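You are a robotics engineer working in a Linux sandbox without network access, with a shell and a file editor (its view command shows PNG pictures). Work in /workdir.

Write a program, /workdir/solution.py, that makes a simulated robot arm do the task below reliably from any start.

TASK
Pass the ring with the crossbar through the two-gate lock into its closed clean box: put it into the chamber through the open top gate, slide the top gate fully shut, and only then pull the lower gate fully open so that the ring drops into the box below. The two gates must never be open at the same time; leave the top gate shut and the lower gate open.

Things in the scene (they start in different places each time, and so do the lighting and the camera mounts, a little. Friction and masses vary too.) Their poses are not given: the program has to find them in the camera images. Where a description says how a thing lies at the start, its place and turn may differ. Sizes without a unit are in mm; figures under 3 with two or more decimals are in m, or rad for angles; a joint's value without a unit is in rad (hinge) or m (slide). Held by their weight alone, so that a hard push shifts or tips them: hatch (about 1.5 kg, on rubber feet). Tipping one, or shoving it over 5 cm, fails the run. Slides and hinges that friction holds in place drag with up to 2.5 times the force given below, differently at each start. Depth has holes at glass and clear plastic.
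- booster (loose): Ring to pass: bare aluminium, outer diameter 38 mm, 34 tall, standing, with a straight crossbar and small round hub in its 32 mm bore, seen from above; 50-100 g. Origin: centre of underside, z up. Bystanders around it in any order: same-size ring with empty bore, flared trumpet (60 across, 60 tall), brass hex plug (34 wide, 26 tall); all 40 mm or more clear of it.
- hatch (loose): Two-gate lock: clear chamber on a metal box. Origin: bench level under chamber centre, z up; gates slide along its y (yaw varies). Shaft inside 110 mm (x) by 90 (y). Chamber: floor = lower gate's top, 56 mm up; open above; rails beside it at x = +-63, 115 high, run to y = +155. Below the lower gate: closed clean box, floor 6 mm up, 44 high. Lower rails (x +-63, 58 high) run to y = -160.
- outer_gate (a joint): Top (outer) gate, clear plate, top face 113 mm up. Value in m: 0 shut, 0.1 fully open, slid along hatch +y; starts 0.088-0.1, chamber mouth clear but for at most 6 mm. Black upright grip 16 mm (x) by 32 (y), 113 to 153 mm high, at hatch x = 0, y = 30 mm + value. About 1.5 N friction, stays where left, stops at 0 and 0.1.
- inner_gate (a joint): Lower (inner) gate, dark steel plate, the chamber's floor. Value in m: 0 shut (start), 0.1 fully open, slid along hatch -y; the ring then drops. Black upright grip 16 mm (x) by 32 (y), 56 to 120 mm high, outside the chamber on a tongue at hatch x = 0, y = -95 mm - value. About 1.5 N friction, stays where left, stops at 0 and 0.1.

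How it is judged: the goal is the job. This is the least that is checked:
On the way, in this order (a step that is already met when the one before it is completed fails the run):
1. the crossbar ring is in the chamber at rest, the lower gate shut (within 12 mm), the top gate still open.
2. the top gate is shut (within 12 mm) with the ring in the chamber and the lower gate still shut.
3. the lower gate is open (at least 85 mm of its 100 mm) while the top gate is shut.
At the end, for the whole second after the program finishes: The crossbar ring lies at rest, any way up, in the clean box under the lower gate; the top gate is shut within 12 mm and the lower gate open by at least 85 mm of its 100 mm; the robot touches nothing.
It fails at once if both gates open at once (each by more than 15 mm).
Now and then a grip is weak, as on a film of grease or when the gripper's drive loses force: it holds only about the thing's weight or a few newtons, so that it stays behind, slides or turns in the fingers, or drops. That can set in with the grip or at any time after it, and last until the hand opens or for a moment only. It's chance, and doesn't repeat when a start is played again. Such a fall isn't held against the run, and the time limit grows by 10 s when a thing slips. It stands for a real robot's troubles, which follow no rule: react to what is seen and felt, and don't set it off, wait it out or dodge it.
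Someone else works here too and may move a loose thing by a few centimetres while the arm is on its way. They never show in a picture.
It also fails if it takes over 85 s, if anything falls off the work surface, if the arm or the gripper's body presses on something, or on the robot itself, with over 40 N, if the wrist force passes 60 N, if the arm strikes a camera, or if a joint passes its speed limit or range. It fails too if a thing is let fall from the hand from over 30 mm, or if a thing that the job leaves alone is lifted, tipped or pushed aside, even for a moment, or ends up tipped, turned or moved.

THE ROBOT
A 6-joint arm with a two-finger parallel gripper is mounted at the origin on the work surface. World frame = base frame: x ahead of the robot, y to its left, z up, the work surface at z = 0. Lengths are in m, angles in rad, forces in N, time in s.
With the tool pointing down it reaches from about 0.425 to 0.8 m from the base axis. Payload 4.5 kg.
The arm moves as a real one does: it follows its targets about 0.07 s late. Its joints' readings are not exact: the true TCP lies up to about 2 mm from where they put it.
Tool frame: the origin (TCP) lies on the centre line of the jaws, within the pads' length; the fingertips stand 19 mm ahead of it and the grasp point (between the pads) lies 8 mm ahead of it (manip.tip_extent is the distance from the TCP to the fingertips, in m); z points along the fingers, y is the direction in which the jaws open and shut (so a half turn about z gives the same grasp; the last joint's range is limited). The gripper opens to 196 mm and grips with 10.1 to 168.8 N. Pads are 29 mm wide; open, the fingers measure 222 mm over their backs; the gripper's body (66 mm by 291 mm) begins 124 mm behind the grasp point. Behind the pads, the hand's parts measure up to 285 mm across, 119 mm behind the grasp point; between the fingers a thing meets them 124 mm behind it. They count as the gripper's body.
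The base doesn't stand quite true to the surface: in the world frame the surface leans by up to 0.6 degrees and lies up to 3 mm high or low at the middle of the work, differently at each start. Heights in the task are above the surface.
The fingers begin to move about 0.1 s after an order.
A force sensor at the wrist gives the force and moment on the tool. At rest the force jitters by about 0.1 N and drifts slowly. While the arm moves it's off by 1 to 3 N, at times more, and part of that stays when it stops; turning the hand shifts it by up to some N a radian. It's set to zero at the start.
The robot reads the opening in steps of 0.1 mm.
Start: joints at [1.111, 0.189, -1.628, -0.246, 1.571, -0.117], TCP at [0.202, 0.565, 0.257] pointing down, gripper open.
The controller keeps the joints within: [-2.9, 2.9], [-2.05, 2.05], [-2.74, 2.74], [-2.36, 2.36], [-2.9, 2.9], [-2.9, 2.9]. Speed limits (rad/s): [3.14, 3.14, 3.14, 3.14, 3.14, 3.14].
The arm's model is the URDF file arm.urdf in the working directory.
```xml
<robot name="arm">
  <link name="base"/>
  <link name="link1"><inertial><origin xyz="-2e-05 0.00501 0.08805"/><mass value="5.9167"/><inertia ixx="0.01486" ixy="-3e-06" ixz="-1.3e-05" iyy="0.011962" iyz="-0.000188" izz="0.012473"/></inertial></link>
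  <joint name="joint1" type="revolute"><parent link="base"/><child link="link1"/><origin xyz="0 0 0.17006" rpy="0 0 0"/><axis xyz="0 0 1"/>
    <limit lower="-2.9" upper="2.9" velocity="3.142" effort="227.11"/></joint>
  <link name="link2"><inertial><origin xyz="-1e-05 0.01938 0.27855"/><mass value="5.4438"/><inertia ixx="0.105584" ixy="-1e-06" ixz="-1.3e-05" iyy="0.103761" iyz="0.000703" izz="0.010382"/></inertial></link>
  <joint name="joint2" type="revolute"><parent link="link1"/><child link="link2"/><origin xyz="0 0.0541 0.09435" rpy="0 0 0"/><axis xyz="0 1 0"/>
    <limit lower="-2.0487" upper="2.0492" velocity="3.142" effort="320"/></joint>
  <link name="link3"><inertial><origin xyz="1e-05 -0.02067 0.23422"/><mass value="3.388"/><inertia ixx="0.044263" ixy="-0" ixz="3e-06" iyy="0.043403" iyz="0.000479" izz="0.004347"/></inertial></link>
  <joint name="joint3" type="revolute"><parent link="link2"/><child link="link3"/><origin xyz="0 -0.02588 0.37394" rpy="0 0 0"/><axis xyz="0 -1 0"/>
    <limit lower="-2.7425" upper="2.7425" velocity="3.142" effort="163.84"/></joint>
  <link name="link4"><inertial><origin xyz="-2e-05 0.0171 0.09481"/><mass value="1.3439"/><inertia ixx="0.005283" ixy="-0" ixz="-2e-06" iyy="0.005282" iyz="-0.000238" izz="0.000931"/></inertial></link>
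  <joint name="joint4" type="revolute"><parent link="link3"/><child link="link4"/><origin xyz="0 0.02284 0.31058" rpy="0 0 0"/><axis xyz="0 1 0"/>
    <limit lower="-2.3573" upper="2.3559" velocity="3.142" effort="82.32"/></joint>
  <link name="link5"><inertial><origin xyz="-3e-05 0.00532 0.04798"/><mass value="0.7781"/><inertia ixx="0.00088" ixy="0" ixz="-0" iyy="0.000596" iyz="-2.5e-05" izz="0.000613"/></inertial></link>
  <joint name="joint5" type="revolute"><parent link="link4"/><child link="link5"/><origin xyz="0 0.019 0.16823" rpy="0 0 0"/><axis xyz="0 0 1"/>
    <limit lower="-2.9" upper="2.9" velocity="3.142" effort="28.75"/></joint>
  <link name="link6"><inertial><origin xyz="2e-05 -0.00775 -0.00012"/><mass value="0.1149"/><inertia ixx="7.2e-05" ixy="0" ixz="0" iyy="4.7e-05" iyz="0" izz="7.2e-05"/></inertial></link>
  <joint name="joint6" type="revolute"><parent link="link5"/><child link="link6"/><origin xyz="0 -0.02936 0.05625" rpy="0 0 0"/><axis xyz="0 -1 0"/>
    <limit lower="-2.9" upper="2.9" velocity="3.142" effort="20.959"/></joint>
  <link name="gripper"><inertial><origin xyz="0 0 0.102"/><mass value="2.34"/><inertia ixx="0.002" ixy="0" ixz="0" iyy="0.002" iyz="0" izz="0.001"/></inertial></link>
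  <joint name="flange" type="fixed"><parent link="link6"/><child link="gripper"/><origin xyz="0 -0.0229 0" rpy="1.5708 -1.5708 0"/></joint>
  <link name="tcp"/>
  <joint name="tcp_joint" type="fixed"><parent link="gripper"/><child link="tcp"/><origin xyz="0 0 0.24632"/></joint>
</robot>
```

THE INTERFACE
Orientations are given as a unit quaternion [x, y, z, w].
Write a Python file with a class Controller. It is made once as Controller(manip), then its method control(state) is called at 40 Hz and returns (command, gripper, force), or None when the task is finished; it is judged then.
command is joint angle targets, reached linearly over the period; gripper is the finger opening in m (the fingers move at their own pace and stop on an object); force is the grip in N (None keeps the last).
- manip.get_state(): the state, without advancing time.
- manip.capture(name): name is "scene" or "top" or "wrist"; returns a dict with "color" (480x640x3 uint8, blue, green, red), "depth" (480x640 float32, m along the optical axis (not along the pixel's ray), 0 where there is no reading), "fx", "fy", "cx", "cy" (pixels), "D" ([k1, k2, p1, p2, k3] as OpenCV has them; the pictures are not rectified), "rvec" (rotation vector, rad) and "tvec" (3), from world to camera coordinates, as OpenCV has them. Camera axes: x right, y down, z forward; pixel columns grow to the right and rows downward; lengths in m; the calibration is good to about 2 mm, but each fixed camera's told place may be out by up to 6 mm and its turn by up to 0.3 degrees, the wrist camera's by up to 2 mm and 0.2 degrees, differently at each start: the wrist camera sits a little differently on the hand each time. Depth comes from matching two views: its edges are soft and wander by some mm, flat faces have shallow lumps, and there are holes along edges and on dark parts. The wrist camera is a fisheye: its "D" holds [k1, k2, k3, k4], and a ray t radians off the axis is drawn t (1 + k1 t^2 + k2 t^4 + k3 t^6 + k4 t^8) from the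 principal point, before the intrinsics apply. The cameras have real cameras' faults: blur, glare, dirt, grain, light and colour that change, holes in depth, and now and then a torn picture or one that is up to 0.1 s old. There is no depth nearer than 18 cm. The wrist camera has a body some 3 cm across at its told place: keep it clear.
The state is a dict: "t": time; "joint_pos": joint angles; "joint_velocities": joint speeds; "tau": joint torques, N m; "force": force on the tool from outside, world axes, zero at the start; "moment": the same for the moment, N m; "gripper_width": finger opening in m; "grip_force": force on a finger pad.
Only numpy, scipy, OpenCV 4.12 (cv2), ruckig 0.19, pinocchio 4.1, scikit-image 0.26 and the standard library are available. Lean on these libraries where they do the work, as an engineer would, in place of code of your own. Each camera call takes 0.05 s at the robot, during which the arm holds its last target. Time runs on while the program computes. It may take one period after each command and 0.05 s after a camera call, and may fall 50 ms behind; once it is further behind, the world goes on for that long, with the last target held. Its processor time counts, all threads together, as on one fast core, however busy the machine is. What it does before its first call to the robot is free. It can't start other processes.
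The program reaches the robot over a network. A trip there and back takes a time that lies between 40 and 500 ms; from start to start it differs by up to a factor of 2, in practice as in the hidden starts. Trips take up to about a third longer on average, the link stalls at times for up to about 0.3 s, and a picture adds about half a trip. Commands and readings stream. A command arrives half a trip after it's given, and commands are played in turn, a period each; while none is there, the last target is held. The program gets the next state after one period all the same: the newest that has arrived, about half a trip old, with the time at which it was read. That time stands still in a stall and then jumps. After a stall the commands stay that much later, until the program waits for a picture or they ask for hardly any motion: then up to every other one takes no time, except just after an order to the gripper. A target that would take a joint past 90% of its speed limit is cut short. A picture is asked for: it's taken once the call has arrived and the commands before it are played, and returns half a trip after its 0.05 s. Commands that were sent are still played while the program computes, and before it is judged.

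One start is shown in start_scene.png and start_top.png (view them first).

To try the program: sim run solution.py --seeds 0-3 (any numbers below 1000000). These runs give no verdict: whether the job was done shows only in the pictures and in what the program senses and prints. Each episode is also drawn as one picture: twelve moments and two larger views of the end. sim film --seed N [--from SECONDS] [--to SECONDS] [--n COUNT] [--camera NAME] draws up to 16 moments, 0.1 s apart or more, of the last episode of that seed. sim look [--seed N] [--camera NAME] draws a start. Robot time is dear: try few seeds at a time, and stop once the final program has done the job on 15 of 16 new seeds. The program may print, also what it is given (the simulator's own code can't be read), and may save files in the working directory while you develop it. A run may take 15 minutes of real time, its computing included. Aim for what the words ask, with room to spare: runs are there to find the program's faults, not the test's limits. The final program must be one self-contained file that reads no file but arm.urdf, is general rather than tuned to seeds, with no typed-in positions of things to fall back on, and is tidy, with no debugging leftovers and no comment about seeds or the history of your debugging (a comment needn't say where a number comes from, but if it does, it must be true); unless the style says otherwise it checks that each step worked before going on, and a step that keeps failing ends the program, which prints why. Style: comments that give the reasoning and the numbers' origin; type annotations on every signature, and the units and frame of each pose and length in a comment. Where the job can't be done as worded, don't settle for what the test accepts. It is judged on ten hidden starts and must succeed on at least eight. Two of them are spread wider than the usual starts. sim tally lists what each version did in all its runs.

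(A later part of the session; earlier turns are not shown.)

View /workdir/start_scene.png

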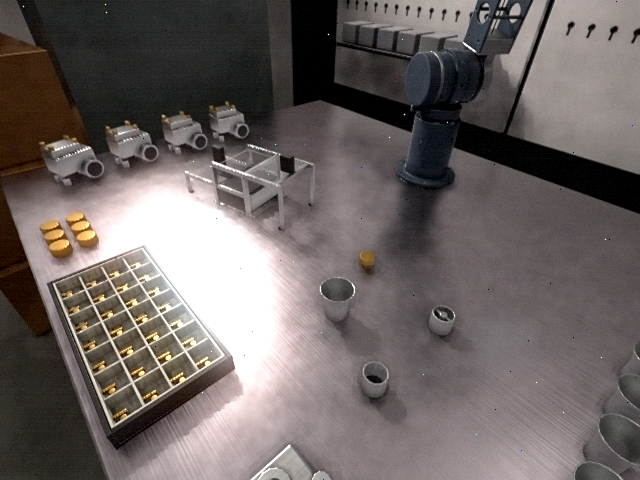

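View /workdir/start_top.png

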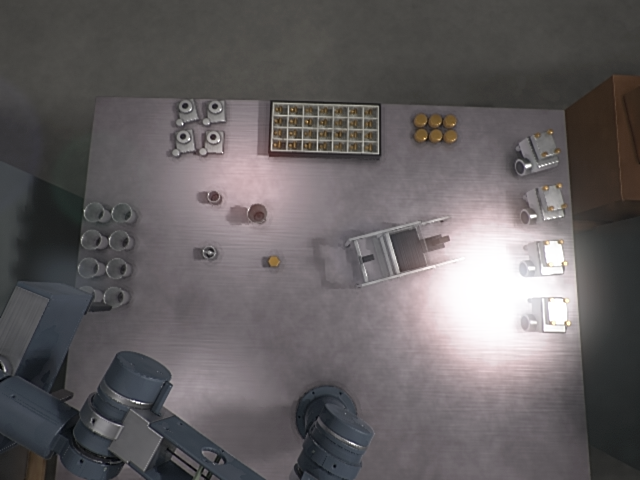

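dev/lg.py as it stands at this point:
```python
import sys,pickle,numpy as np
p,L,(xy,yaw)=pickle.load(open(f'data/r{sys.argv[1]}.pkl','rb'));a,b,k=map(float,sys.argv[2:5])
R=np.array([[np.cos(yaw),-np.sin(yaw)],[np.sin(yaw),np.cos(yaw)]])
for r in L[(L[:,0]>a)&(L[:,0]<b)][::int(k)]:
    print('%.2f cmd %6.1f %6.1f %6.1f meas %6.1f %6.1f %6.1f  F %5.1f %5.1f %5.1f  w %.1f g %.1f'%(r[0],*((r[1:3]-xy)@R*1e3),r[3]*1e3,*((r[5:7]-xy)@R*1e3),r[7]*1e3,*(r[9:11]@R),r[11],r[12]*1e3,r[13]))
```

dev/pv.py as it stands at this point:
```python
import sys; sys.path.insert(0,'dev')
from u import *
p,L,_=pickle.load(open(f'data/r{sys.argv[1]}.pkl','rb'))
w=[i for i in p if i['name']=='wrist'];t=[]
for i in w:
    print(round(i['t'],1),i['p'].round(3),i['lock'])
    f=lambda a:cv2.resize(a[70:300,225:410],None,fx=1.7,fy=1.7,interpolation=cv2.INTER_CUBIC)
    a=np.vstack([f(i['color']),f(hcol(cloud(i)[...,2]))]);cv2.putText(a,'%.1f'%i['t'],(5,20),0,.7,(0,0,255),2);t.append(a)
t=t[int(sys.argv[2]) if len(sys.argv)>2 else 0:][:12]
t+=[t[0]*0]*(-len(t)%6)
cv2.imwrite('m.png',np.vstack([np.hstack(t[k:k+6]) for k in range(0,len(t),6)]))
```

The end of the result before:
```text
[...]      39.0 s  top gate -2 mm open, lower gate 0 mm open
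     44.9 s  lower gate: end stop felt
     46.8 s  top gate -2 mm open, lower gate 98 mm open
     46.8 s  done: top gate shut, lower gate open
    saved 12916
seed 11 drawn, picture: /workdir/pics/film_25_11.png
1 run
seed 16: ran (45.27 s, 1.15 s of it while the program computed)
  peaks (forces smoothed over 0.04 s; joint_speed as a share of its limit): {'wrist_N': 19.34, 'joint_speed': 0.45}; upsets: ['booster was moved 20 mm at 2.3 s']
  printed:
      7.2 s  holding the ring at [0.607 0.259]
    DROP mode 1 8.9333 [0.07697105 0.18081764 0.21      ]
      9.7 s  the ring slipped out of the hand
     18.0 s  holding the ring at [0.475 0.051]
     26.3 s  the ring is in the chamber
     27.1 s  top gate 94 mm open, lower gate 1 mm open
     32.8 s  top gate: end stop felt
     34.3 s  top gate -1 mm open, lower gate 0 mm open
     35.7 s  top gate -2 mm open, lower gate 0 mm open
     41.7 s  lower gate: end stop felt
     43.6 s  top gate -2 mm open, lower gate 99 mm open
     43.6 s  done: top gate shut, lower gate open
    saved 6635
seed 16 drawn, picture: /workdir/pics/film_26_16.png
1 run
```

```bash
cd /workdir; python3 dev/st.py 6635 12916 | grep peak; python3 dev/lg.py 6635 16.3 18.6 5; python3 dev/pv.py 12916; cp m.png m2.png;  python3 dev/pv.py 6635 >/dev/null; python3 -c "
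import cv2,numpy as np
a=cv2.imread('m.png');b=cv2.imread('m2.png');cv2.imwrite('m.png',np.vstack([a[:a.shape[0]//2],b[:b.shape[0]//2]]))"
```

View /workdir/m.png

```text
== 6635 peak dF 20.7 at 23.3 [-2.5  0.1 20.6] pos [ 1.9 -4.4] 91 w 36.4 max push 7.056795358657837
== 12916 peak dF 14.0 at 9.3 [ 3.2 13.5 -1.4] pos [-75.8 329.1] 210 w 38.6 max push 7.825720310211182
16.32 cmd    5.6  112.2  198.8 meas   -9.6  112.0  198.6  F  -2.7   0.9   0.2  w 62.0 g 0.0
16.45 cmd   19.8  112.4  198.8 meas   -2.9  112.4  198.4  F  -3.1   2.0   0.7  w 62.0 g 0.0
16.57 cmd   24.8  112.5  198.8 meas    9.8  112.8  198.7  F  -1.7   0.2   0.3  w 62.0 g 0.0
16.70 cmd   24.9  112.5  198.2 meas   22.4  112.9  198.6  F   0.5   0.4   0.2  w 62.0 g 0.0
16.82 cmd   24.9  112.5  189.4 meas   24.7  112.8  198.5  F  -1.9   0.6   0.6  w 62.0 g 0.0
16.93 cmd   24.9  112.5  174.5 meas   25.6  112.8  197.9  F  -1.9   0.4   1.9  w 62.0 g 0.0
17.07 cmd   24.9  112.5  159.5 meas   25.6  112.7  186.1  F  -1.5   1.0   0.2  w 62.0 g 0.0
17.19 cmd   24.9  112.5  146.5 meas   25.3  112.7  170.7  F  -1.6   0.8   0.9  w 62.0 g 0.0
17.32 cmd   24.9  112.5  143.6 meas   25.2  112.7  155.7  F  -1.2   0.7   0.3  w 62.0 g 0.0
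17.44 cmd   24.9  112.5  143.6 meas   24.8  112.6  145.3  F  -1.5   1.6  -1.8  w 62.0 g 0.0
17.57 cmd   24.9  112.5  143.6 meas   25.0  112.6  143.7  F  -1.1   0.6   0.6  w 62.0 g 0.0
17.70 cmd   24.9  112.5  143.6 meas   25.1  112.6  143.8  F  -1.4   0.6   0.0  w 62.0 g 0.0
17.81 cmd   24.9  112.5  143.6 meas   25.1  112.6  143.8  F  -1.5   0.5   0.4  w 46.6 g 0.0
17.94 cmd   24.9  112.5  143.6 meas   25.0  112.6  143.7  F  -0.4   0.6  -0.2  w 36.4 g 12.0
18.07 cmd   24.9  112.5  144.1 meas   25.0  112.6  143.7  F  -0.9   0.9   0.7  w 36.4 g 10.8
18.19 cmd   24.9  112.5  153.7 meas   25.0  112.6  143.7  F  -0.9   0.8   0.9  w 36.4 g 8.1
18.32 cmd   24.9  112.5  176.2 meas   24.1  112.5  144.5  F  -0.7   0.7  -2.0  w 36.4 g 8.1
18.43 cmd   24.9  112.5  199.1 meas   23.6  112.5  154.9  F  -1.6   1.7  -1.4  w 36.4 g 12.0
18.57 cmd   24.9  112.5  209.3 meas   24.2  112.5  180.1  F  -0.2   0.3   0.5  w 36.4 g 12.0
2.6 [ 0.473  0.363  0.21   0.655 -0.   ] (array([ 0.5  , -0.168]), np.float64(-0.2617993877991494), 0.0)
5.0 [ 0.502  0.41   0.07   0.134 -0.   ] (array([ 0.5  , -0.168]), np.float64(-0.2617993877991494), 0.0)
12.7 [ 0.443 -0.091  0.21  -0.262 -0.   ] (array([ 0.5  , -0.168]), np.float64(-0.2617993877991494), 0.0)
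13.8 [ 0.424 -0.117  0.21  -0.27   0.   ] (array([ 0.50175398, -0.15898091]), np.float64(-0.2861110628145678), np.float64(0.0006413845308642619))
15.3 [0.419 0.036 0.21  0.085 0.   ] (array([ 0.50175398, -0.15898091]), np.float64(-0.2861110628145678), np.float64(0.0006413845308642619))
18.6 [ 0.507  0.079  0.072 -1.83  -0.   ] (array([ 0.50175398, -0.15898091]), np.float64(-0.2861110628145678), np.float64(0.0006413845308642619))
23.2 [ 0.501 -0.162  0.211 -1.857 -0.   ] (array([ 0.50175398, -0.15898091]), np.float64(-0.2861110628145678), np.float64(0.0006413845308642619))
29.3 [ 0.447 -0.083  0.211 -0.281 -0.   ] (array([ 0.50249363, -0.16098832]), np.float64(-0.28107793507313505), np.float64(0.0007261336718269258))
30.2 [ 0.447 -0.079  0.211 -0.286  0.   ] (array([ 0.5019675 , -0.15810949]), np.float64(-0.28610755704768953), np.float64(0.0005950759846681123))
37.5 [ 0.446 -0.081  0.211 -0.288  0.   ] (array([ 0.50127062, -0.15984217]), np.float64(-0.28752185333728464), np.float64(0.0005667119648694488))
39.0 [ 0.405 -0.221  0.211 -0.284  0.   ] (array([ 0.50118895, -0.16084696]), np.float64(-0.2837884344556362), np.float64(0.0006481912571948169))
46.8 [ 0.406 -0.222  0.211 -0.285  0.   ] (array([ 0.50203001, -0.16169606]), np.float64(-0.2847486129345713), np.float64(0.001242800092141253))
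```

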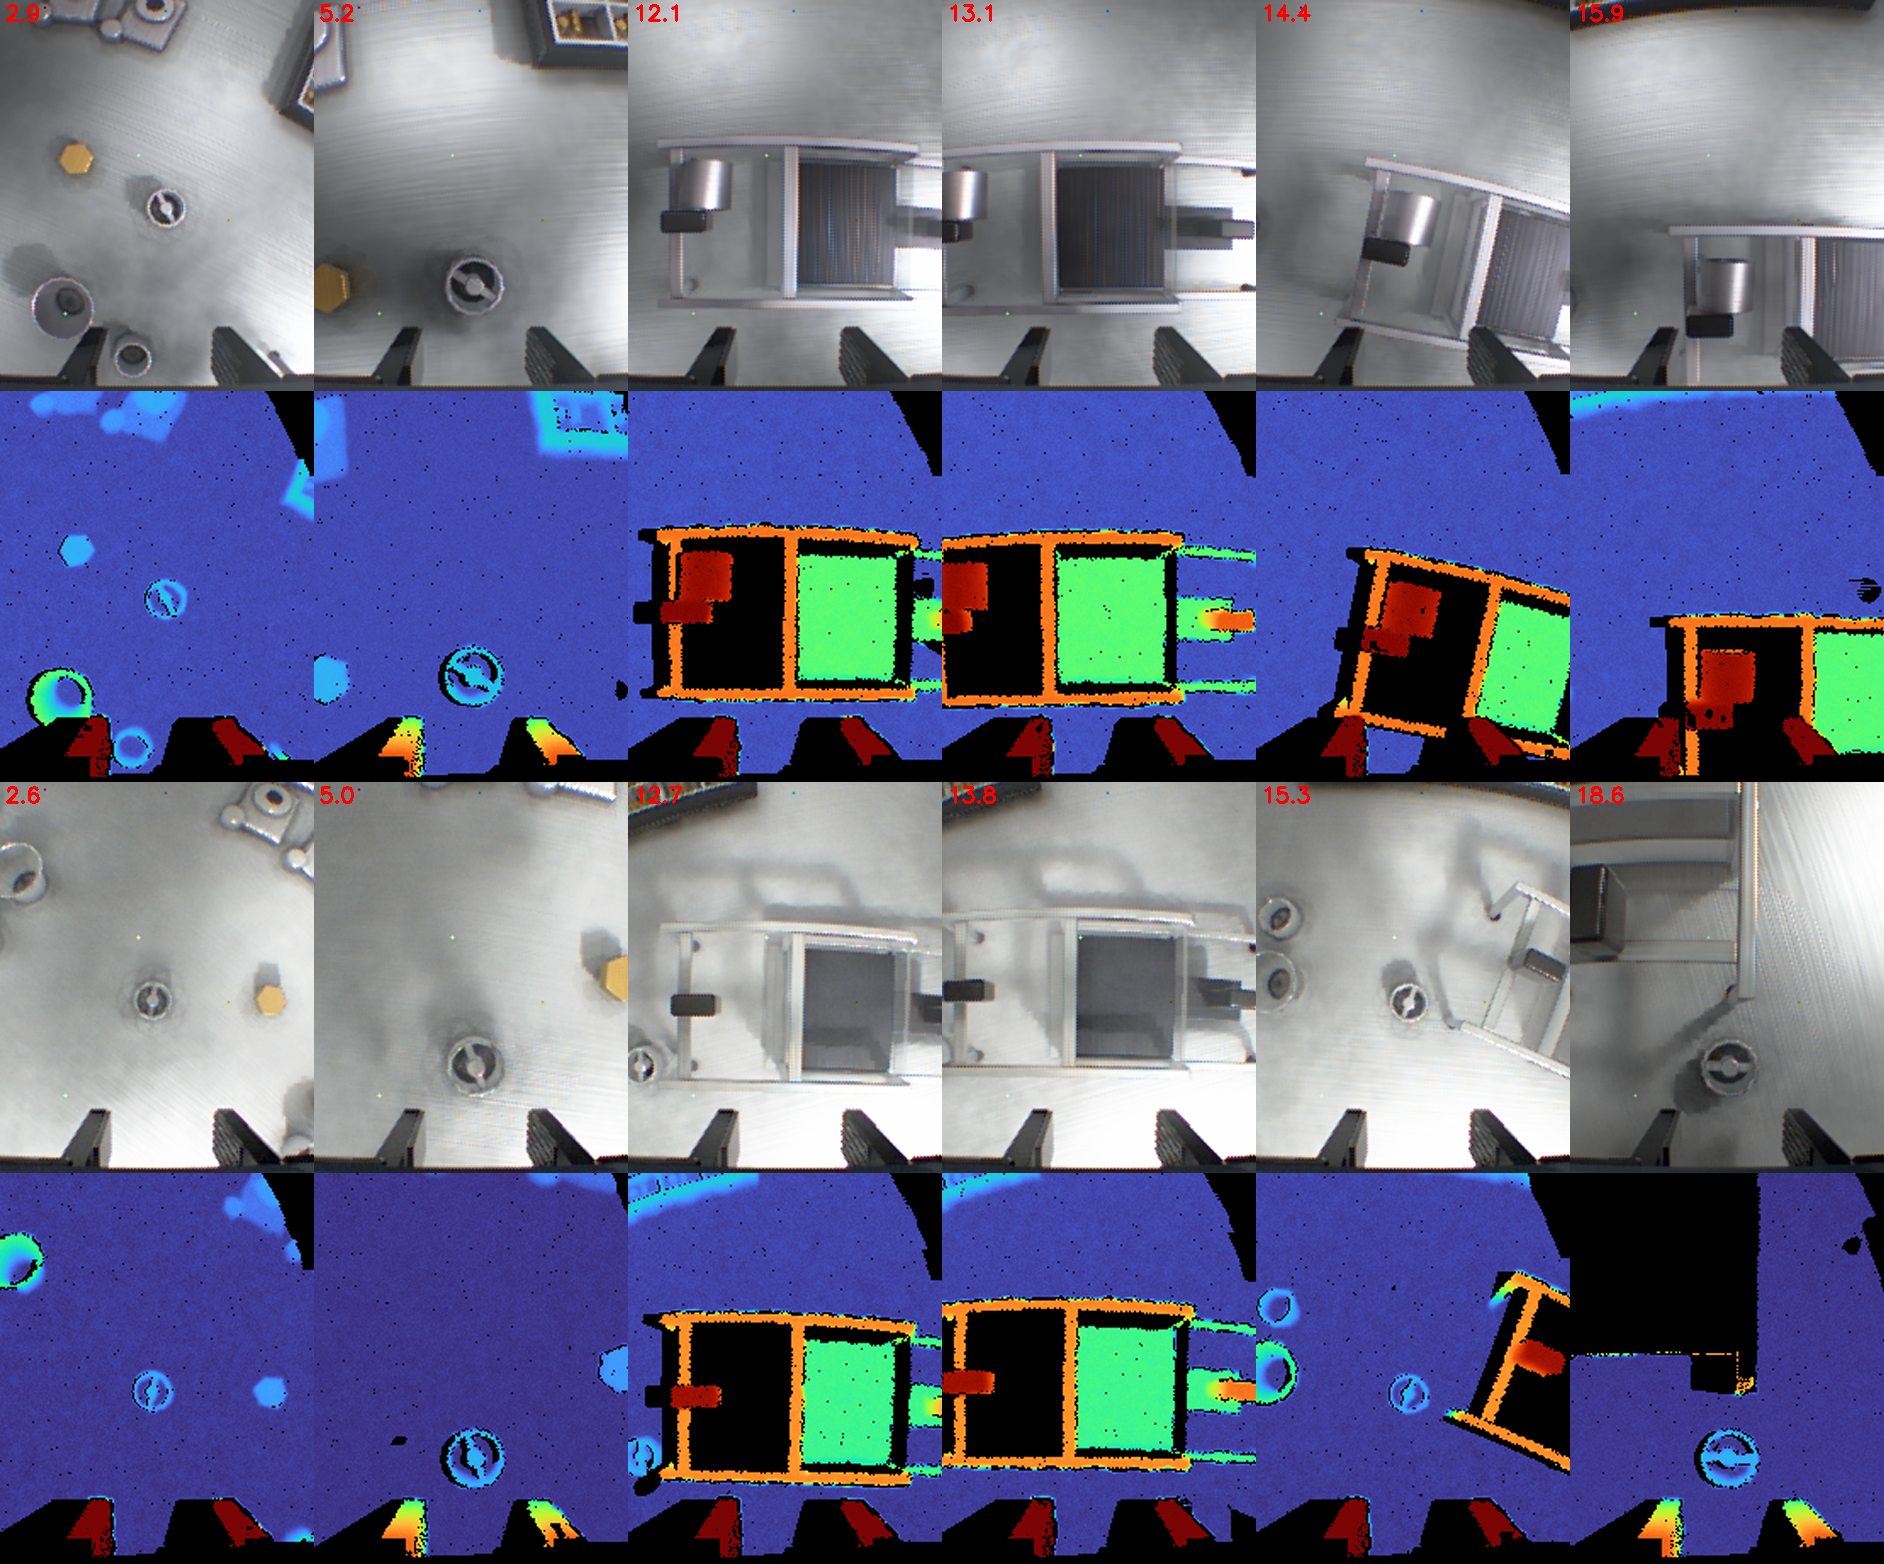

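```bash
cd /workdir; awk 'length>112{print FILENAME":"FNR": "length}' solution.py; md5sum solution.py; sim run solution.py --seeds 2000-2007 | tee /tmp/f1.txt | grep -v 'gate.*mm open.*mm open' ; grep -B1 done /tmp/f1.txt | grep 'mm open'
```

```text
76ed0a274a1e9b14b64fc7da6a3f9d7f  solution.py
seed 2000: ran (42.38 s, 0.9 s of it while the program computed)
  peaks (forces smoothed over 0.04 s; joint_speed as a share of its limit): {'wrist_N': 11.44, 'joint_speed': 0.47}; upsets: ['booster was moved 18 mm at 2.4 s']
  printed:
      7.5 s  holding the ring at [0.469 0.136]
      8.2 s  the ring slipped out of the hand
     14.9 s  holding the ring at [0.469 0.137]
     23.5 s  the ring is in the chamber
     30.0 s  top gate: end stop felt
     39.0 s  lower gate: end stop felt
     40.8 s  done: top gate shut, lower gate open
seed 2001: ran (34.37 s, 0.81 s of it while the program computed)
  peaks (forces smoothed over 0.04 s; joint_speed as a share of its limit): {'wrist_N': 13.32, 'joint_speed': 0.48}
  printed:
      7.0 s  holding the ring at [0.381 0.402]
     16.4 s  the ring is in the chamber
     22.2 s  top gate: end stop felt
     30.9 s  lower gate: end stop felt
     32.8 s  done: top gate shut, lower gate open
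seed 2002: ran (42.28 s, 0.75 s of it while the program computed)
  peaks (forces smoothed over 0.04 s; joint_speed as a share of its limit): {'wrist_N': 10.05, 'joint_speed': 0.44}
  printed:
      7.0 s  holding the ring at [0.624 0.335]
      7.7 s  the ring slipped out of the hand
     14.3 s  holding the ring at [0.627 0.336]
     23.3 s  the ring is in the chamber
     29.9 s  top gate: end stop felt
     38.8 s  lower gate: end stop felt
     40.7 s  done: top gate shut, lower gate open
seed 2003: ran (36.13 s, 0.54 s of it while the program computed)
  peaks (forces smoothed over 0.04 s; joint_speed as a share of its limit): {'wrist_N': 8.84, 'joint_speed': 0.46}
  printed:
      7.6 s  holding the ring at [0.503 0.228]
     16.7 s  the ring is in the chamber
     23.7 s  top gate: end stop felt
     32.5 s  lower gate: end stop felt
     34.4 s  done: top gate shut, lower gate open
seed 2004: ran (35.2 s, 0.84 s of it while the program computed)
  peaks (forces smoothed over 0.04 s; joint_speed as a share of its limit): {'wrist_N': 10.85, 'joint_speed': 0.53}; upsets: ['booster was moved 35 mm at 2.4 s']
  printed:
      7.5 s  holding the ring at [0.402 0.204]
     16.3 s  the ring is in the chamber
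     22.9 s  top gate: end stop felt
     31.8 s  lower gate: end stop felt
     33.6 s  done: top gate shut, lower gate open
seed 2005: ran (34.09 s, 0.66 s of it while the program computed)
  peaks (forces smoothed over 0.04 s; joint_speed as a share of its limit): {'wrist_N': 15.19, 'joint_speed': 0.49}; upsets: ['booster was moved 27 mm at 2.2 s']
  printed:
      6.7 s  holding the ring at [0.503 0.415]
     16.0 s  the ring is in the chamber
     22.2 s  top gate: end stop felt
     30.7 s  lower gate: end stop felt
     32.5 s  done: top gate shut, lower gate open
seed 2006: ran (35.11 s, 0.91 s of it while the program computed)
  peaks (forces smoothed over 0.04 s; joint_speed as a share of its limit): {'wrist_N': 8.94, 'joint_speed': 0.45}; upsets: ['booster was moved 24 mm at 2.4 s']
  printed:
      7.3 s  holding the ring at [0.657 0.274]
     16.6 s  the ring is in the chamber
     23.0 s  top gate: end stop felt
     31.6 s  lower gate: end stop felt
     33.4 s  done: top gate shut, lower gate open
seed 2007: ran (35.48 s, 1.11 s of it while the program computed)
  peaks (forces smoothed over 0.04 s; joint_speed as a share of its limit): {'wrist_N': 12.91, 'joint_speed': 0.47}; upsets: ['booster was moved 34 mm at 2.8 s']
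  printed:
      8.0 s  holding the ring at [0.53  0.145]
     16.9 s  the ring is in the chamber
     23.4 s  top gate: end stop felt
     32.0 s  lower gate: end stop felt
     33.8 s  done: top gate shut, lower gate open
seed 2000 drawn, picture: /workdir/pics/film_34_2000.png
seed 2001 drawn, picture: /workdir/pics/film_34_2001.png
seed 2002 drawn, picture: /workdir/pics/film_34_2002.png
seed 2003 drawn, picture: /workdir/pics/film_34_2003.png
seed 2004 drawn, picture: /workdir/pics/film_34_2004.png
seed 2005 drawn, picture: /workdir/pics/film_34_2005.png
seed 2006 drawn, picture: /workdir/pics/film_34_2006.png
seed 2007 drawn, picture: /workdir/pics/film_34_2007.png
8 run
     40.8 s  top gate -2 mm open, lower gate 99 mm open
     32.8 s  top gate -1 mm open, lower gate 99 mm open
     40.7 s  top gate 0 mm open, lower gate 99 mm open
     34.4 s  top gate -2 mm open, lower gate 99 mm open
     33.6 s  top gate -2 mm open, lower gate 98 mm open
     32.5 s  top gate -1 mm open, lower gate 99 mm open
     33.4 s  top gate 0 mm open, lower gate 98 mm open
     33.8 s  top gate -2 mm open, lower gate 99 mm open
```

```bash
cd /workdir; sim run solution.py --seeds 2008-2015 | tee /tmp/f2.txt | grep -v 'gate.*mm open.*mm open\|drawn' ; grep -B1 done /tmp/f2.txt | grep 'mm open'
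python3 -c "
import cv2,glob,numpy as np
t=[]
for s in range(2000,2016):
    i=cv2.imread(glob.glob(f'pics/film_*_{s}.png')[0])
    w=cv2.resize(i[835:925,215:395],None,fx=2.5,fy=2.5,interpolation=cv2.INTER_CUBIC);cv2.putText(w,str(s),(3,18),0,.6,(0,0,255),2)
    t.append(np.vstack([w,np.hstack([i[55:215,30:255],i[505:665,930:1155]])]))
cv2.imwrite('m.png',np.vstack([np.hstack(t[k:k+4]) for k in range(0,16,4)]))"
```

View /workdir/m.png

```text
seed 2008: ran (34.82 s, 0.66 s of it while the program computed)
  peaks (forces smoothed over 0.04 s; joint_speed as a share of its limit): {'wrist_N': 10.74, 'joint_speed': 0.45}
  printed:
      7.4 s  holding the ring at [0.58  0.093]
     16.4 s  the ring is in the chamber
     22.7 s  top gate: end stop felt
     31.3 s  lower gate: end stop felt
     33.2 s  done: top gate shut, lower gate open
seed 2009: ran (35.57 s, 0.77 s of it while the program computed)
  peaks (forces smoothed over 0.04 s; joint_speed as a share of its limit): {'wrist_N': 9.74, 'joint_speed': 0.46}; upsets: ['booster was moved 31 mm at 2.3 s']
  printed:
      7.3 s  holding the ring at [0.414 0.293]
     16.4 s  the ring is in the chamber
     23.1 s  top gate: end stop felt
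     32.1 s  lower gate: end stop felt
     33.9 s  done: top gate shut, lower gate open
seed 2010: ran (35.38 s, 0.52 s of it while the program computed)
  peaks (forces smoothed over 0.04 s; joint_speed as a share of its limit): {'wrist_N': 11.23, 'joint_speed': 0.51}
  printed:
      7.2 s  holding the ring at [0.479 0.294]
     16.1 s  the ring is in the chamber
     22.9 s  top gate: end stop felt
     31.9 s  lower gate: end stop felt
     33.7 s  done: top gate shut, lower gate open
seed 2011: ran (34.6 s, 0.78 s of it while the program computed)
  peaks (forces smoothed over 0.04 s; joint_speed as a share of its limit): {'wrist_N': 9.31, 'joint_speed': 0.45}; upsets: ['booster was moved 30 mm at 2.2 s']
  printed:
      6.9 s  holding the ring at [0.397 0.339]
     15.8 s  the ring is in the chamber
     22.4 s  top gate: end stop felt
     31.1 s  lower gate: end stop felt
     33.0 s  done: top gate shut, lower gate open
seed 2012: ran (34.54 s, 0.94 s of it while the program computed)
  peaks (forces smoothed over 0.04 s; joint_speed as a share of its limit): {'wrist_N': 9.16, 'joint_speed': 0.45}
  printed:
      7.3 s  holding the ring at [0.549 0.208]
     16.1 s  the ring is in the chamber
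     22.4 s  top gate: end stop felt
     31.1 s  lower gate: end stop felt
     33.0 s  done: top gate shut, lower gate open
seed 2013: ran (35.83 s, 0.97 s of it while the program computed)
  peaks (forces smoothed over 0.04 s; joint_speed as a share of its limit): {'wrist_N': 10.97, 'joint_speed': 0.48}; upsets: ['booster was moved 24 mm at 2.3 s']
  printed:
      7.3 s  holding the ring at [0.512 0.423]
     16.7 s  the ring is in the chamber
     23.5 s  top gate: end stop felt
     32.4 s  lower gate: end stop felt
     34.2 s  done: top gate shut, lower gate open
seed 2014: ran (35.35 s, 0.68 s of it while the program computed)
  peaks (forces smoothed over 0.04 s; joint_speed as a share of its limit): {'wrist_N': 10.45, 'joint_speed': 0.45}; upsets: ['booster was moved 28 mm at 2.2 s']
  printed:
      7.4 s  holding the ring at [0.584 0.301]
     16.3 s  the ring is in the chamber
     23.0 s  top gate: end stop felt
     31.8 s  lower gate: end stop felt
     33.7 s  done: top gate shut, lower gate open
seed 2015: ran (35.09 s, 0.78 s of it while the program computed)
  peaks (forces smoothed over 0.04 s; joint_speed as a share of its limit): {'wrist_N': 12.62, 'joint_speed': 0.47}; upsets: ['booster was moved 31 mm at 2.3 s']
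  printed:
      7.3 s  holding the ring at [0.49  0.224]
     16.2 s  the ring is in the chamber
     22.8 s  top gate: end stop felt
     31.6 s  lower gate: end stop felt
     33.4 s  done: top gate shut, lower gate open
8 run
     33.2 s  top gate -2 mm open, lower gate 100 mm open
     33.9 s  top gate -3 mm open, lower gate 98 mm open
     33.7 s  top gate -1 mm open, lower gate 99 mm open
     33.0 s  top gate -2 mm open, lower gate 100 mm open
     33.0 s  top gate -2 mm open, lower gate 98 mm open
     34.2 s  top gate -1 mm open, lower gate 98 mm open
     33.7 s  top gate -2 mm open, lower gate 99 mm open
     33.4 s  top gate -2 mm open, lower gate 98 mm open
```

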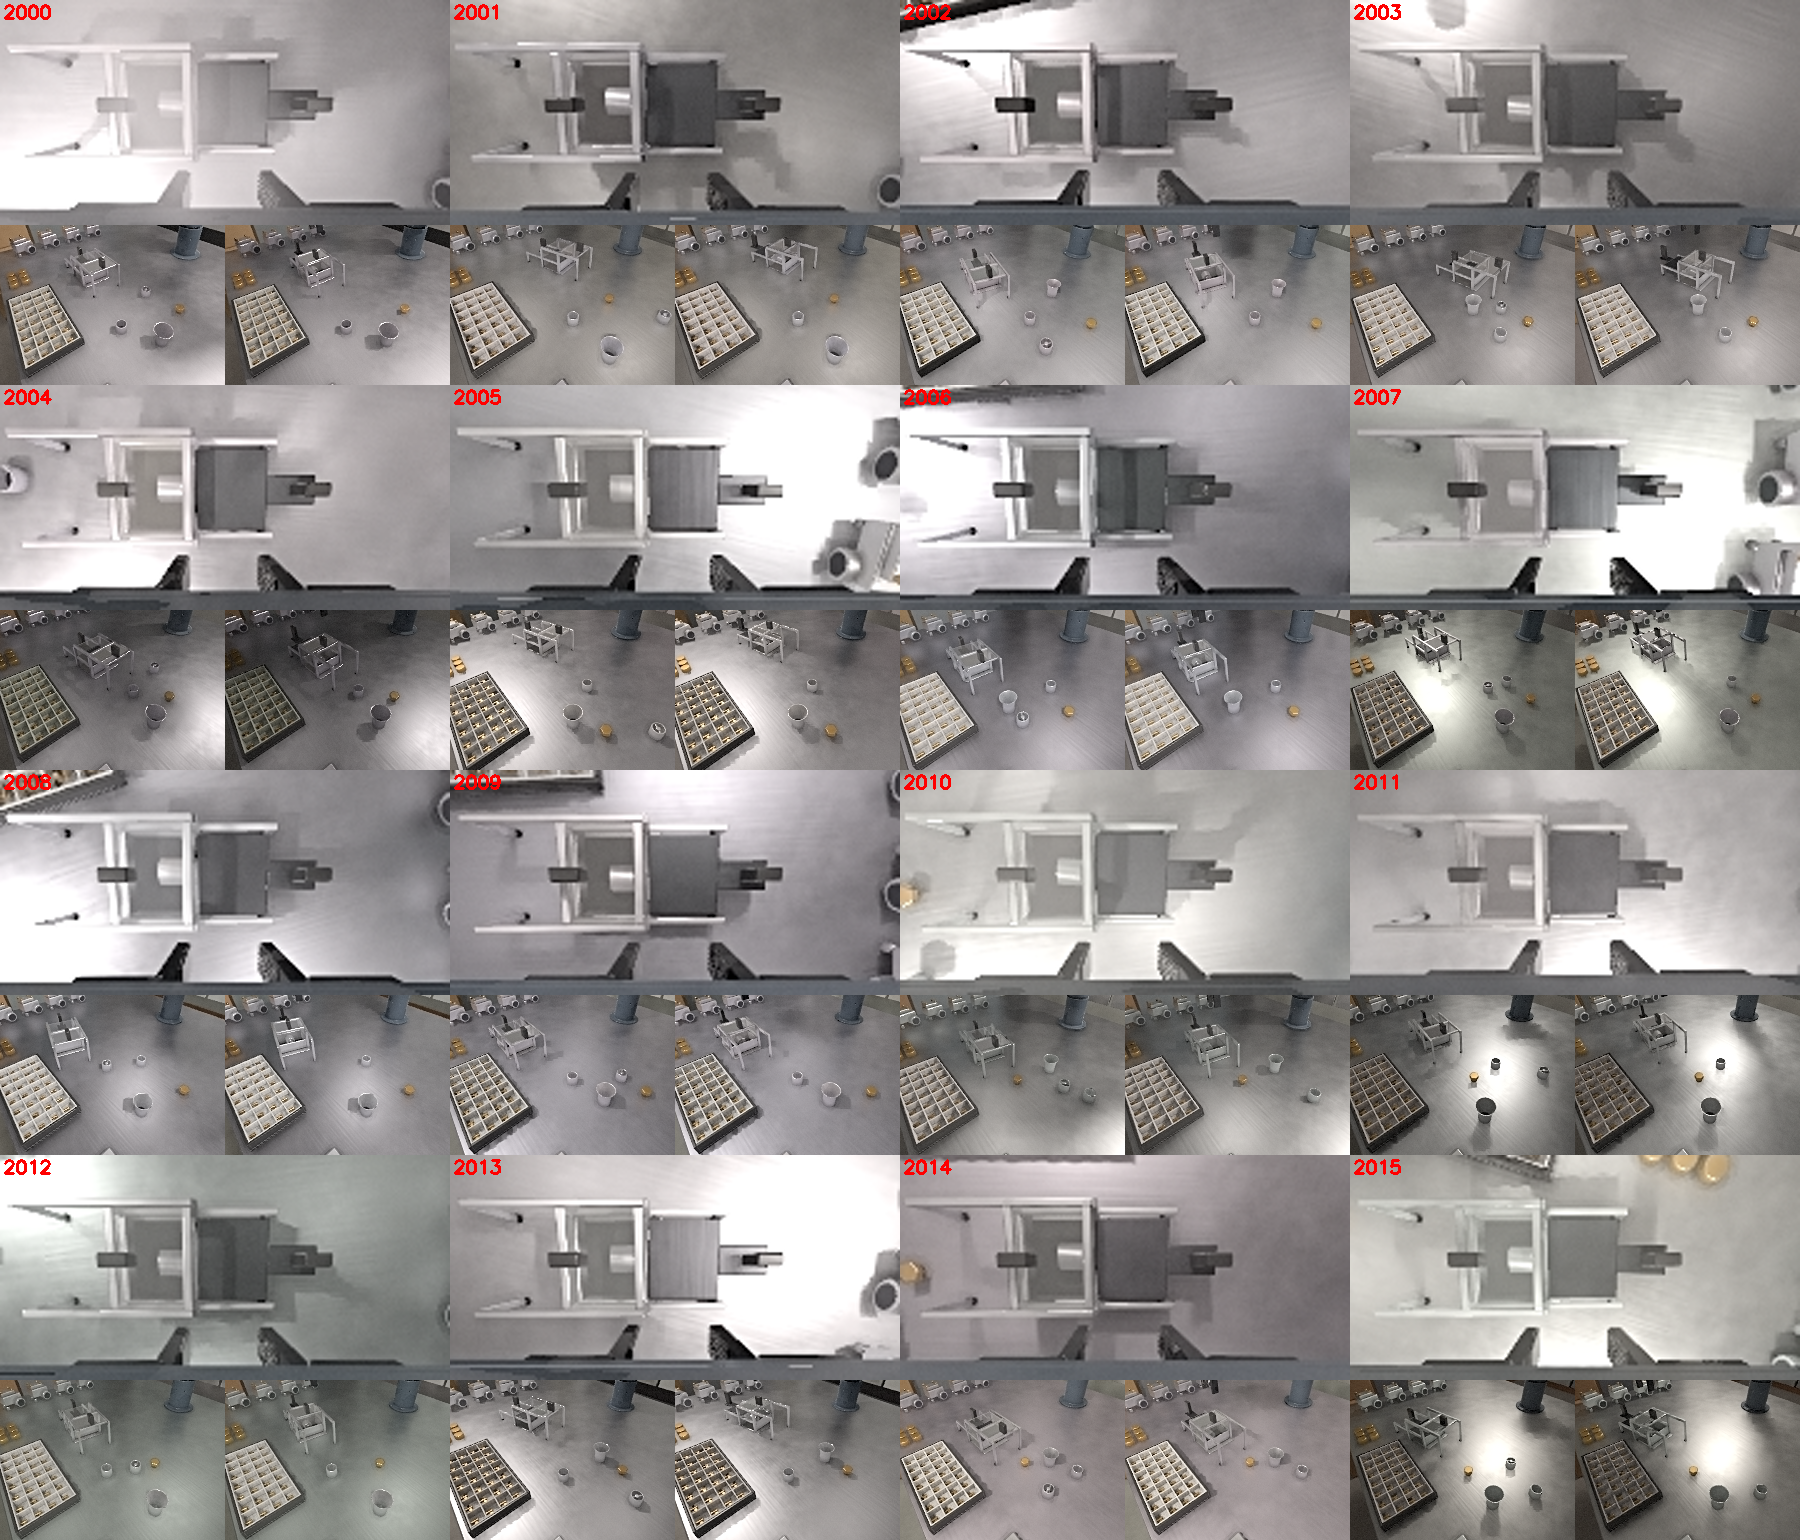

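```bash
cd /workdir; sim film --seed 2005 --from 32.4 --to 34 --n 4 --camera wrist; sim tally; md5sum solution.py; grep -n -i 'seed\|debug\|DBG\|open(' solution.py | grep -v 'arm.open\|def open'; rm -rf m2.png __pycache__; wc -l solution.py; cp pics/$(ls -t pics | head -1) m.png
```

View /workdir/m.png

```text
picture: /workdir/pics/part_3_2005.png
version 1, dev/p0.py: 1 runs, on seeds 0; peak wrist force 0 N, highest fall 0 mm, largest shift of a thing to be left alone 0 mm
version 2, dev/p1.py: 4 runs, on seeds 0-3; peak wrist force 5 N, highest fall 0 mm, largest shift of a thing to be left alone 0 mm
version 3, dev/run.py: 2 runs, on seeds 0-1; peak wrist force 19 N, highest fall 10 mm, largest shift of a thing to be left alone 0 mm
version 4, dev/run.py: 2 runs, on seeds 2-3; peak wrist force 8 N, highest fall 11 mm, largest shift of a thing to be left alone 0 mm
version 5, dev/run.py: 6 runs, on seeds 4-9; peak wrist force 15 N, highest fall 13 mm, largest shift of a thing to be left alone 0 mm
version 6, dev/run.py: 4 runs, on seeds 10-13; peak wrist force 11 N, highest fall 136 mm, largest shift of a thing to be left alone 0 mm
version 7, dev/run.py: 2 runs, on seeds 13,138; peak wrist force 9 N, highest fall 11 mm, largest shift of a thing to be left alone 0 mm
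version 8, dev/run.py: 1 runs, on seeds 13; peak wrist force 3 N, highest fall 0 mm, largest shift of a thing to be left alone 0 mm
version 9, dev/run.py: 1 runs, on seeds 13; peak wrist force 10 N, highest fall 34 mm, largest shift of a thing to be left alone 0 mm
version 10, dev/run.py: 3 runs, on seeds 11,14,16; peak wrist force 19 N, highest fall 62 mm, largest shift of a thing to be left alone 0 mm
version 11, solution.py as it stands: 16 runs, on seeds 2000-2015; peak wrist force 15 N, highest fall 15 mm, largest shift of a thing to be left alone 0 mm
76ed0a274a1e9b14b64fc7da6a3f9d7f  solution.py
944 solution.py
```

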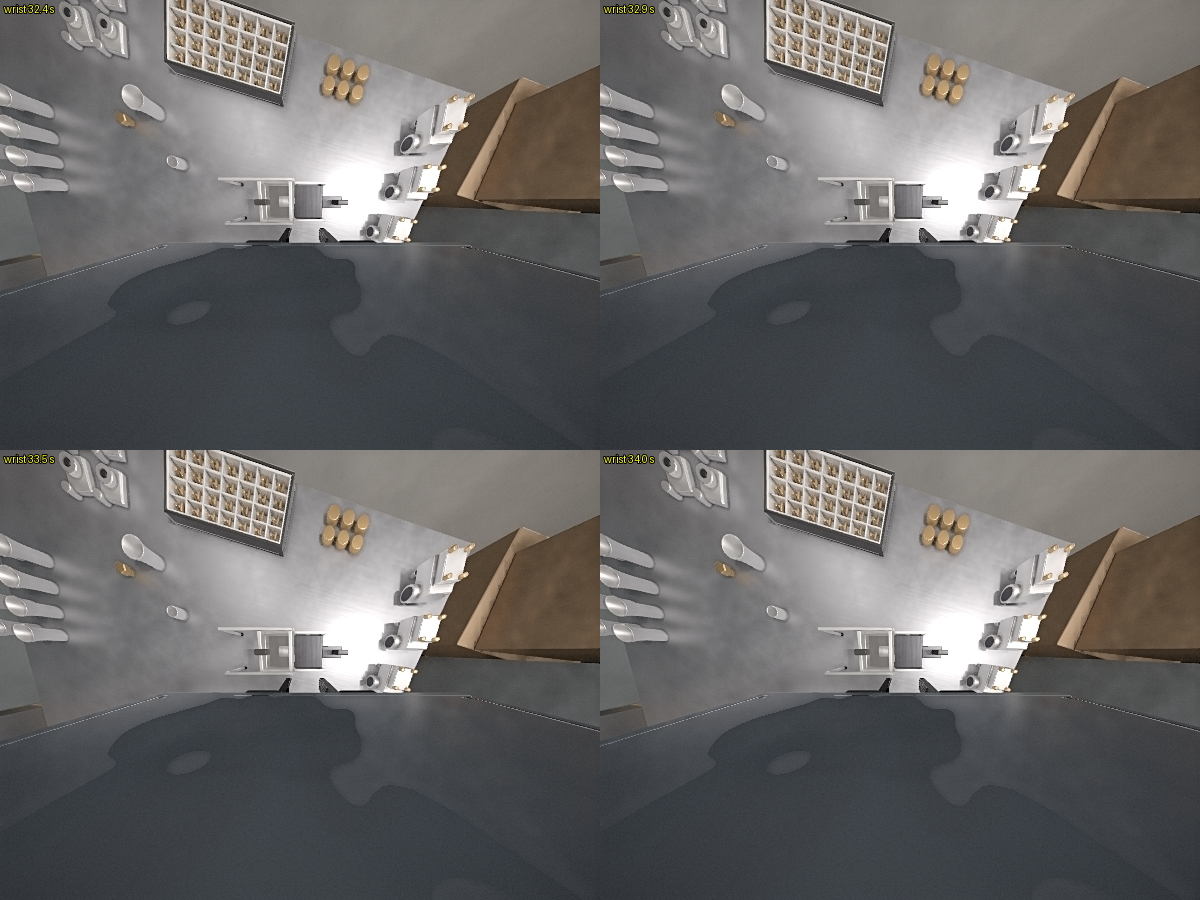

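```bash
cd /workdir; python3 dev/pv.py 21944 2 >/dev/null; sim film --seed 13 --from 20.9 --to 22 --n 12 --camera scene; cp pics/$(ls -t pics | head -1) a.png;  sim film --seed 13 --from 36 --to 38.2 --n 12 --camera scene; cp pics/$(ls -t pics | head -1) b.png; python3 -c "
import cv2,numpy as np
r=[]
for n in 'ab':
    i=cv2.imread(n+'.png');print(i.shape);h,w=i.shape[0]//3,i.shape[1]//4
    t=[cv2.resize(np.vstack([i[y*h:y*h+14,x*w:x*w+80],i[y*h+int(h*.33):y*h+int(h*.33)+64,x*w+int(w*.29):x*w+int(w*.29)+80]]),None,fx=3.9,fy=3.9,interpolation=cv2.INTER_CUBIC) for y in range(3) for x in range(4)]
    r+=[np.hstack(t[:6]),np.hstack(t[6:])]
m=cv2.imread('m.png')[:390];r=np.vstack(r);cv2.imwrite('m.png',np.vstack([m[:,:r.shape[1]],r]))"
```

View /workdir/m.png

```text
picture: /workdir/pics/part_4_13.png
picture: /workdir/pics/part_5_13.png
(675, 1200, 3)
(675, 1200, 3)
```

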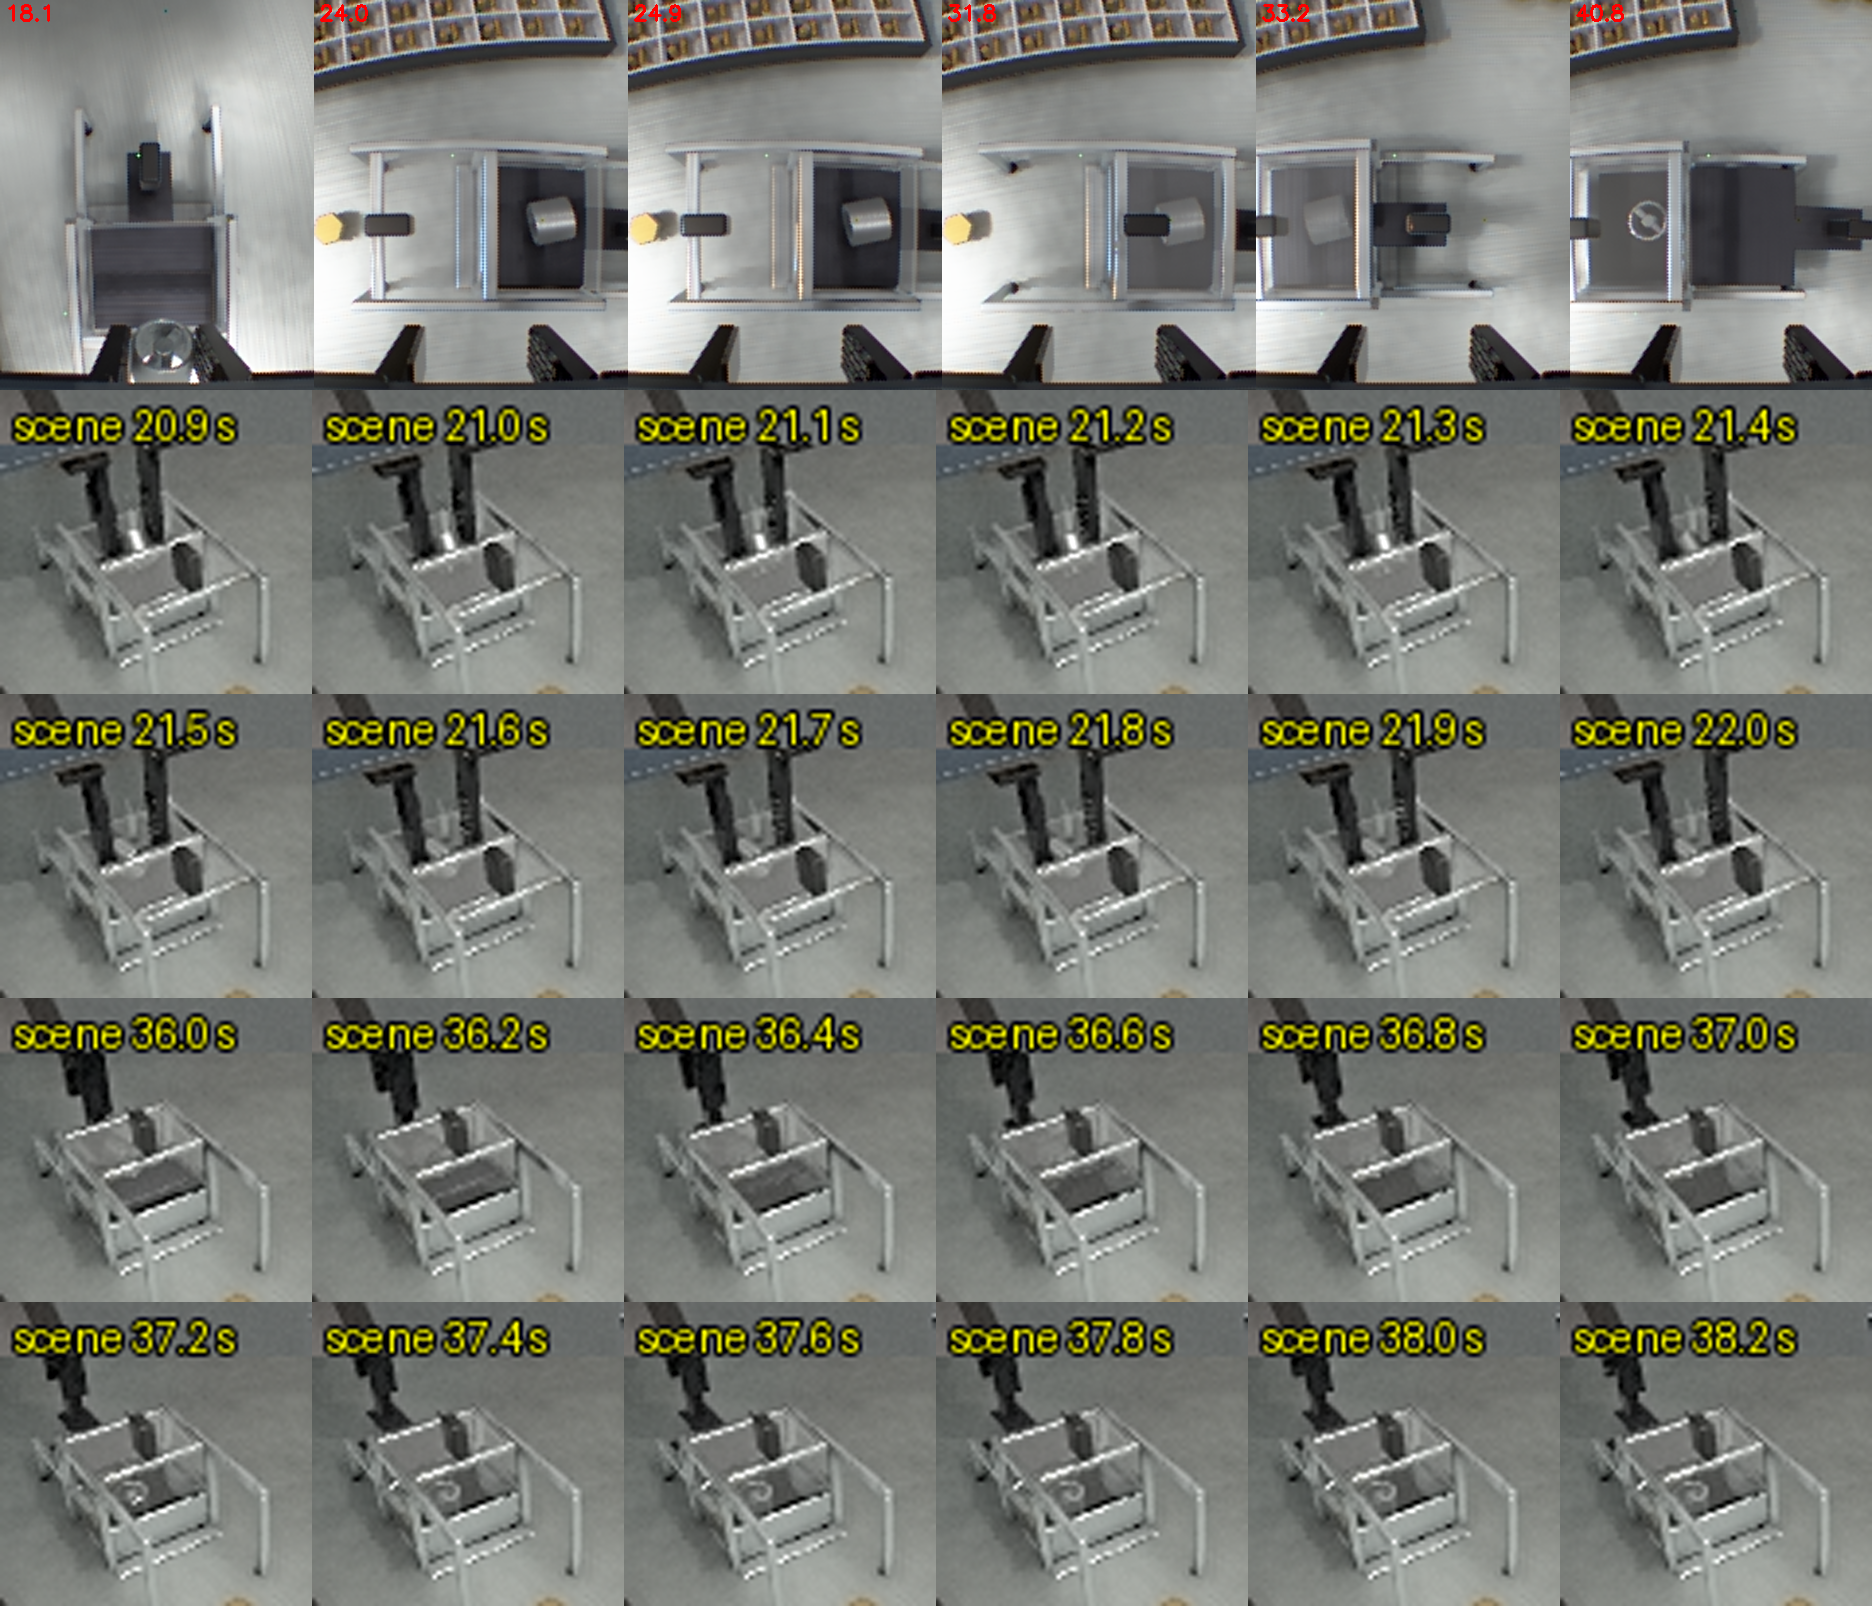

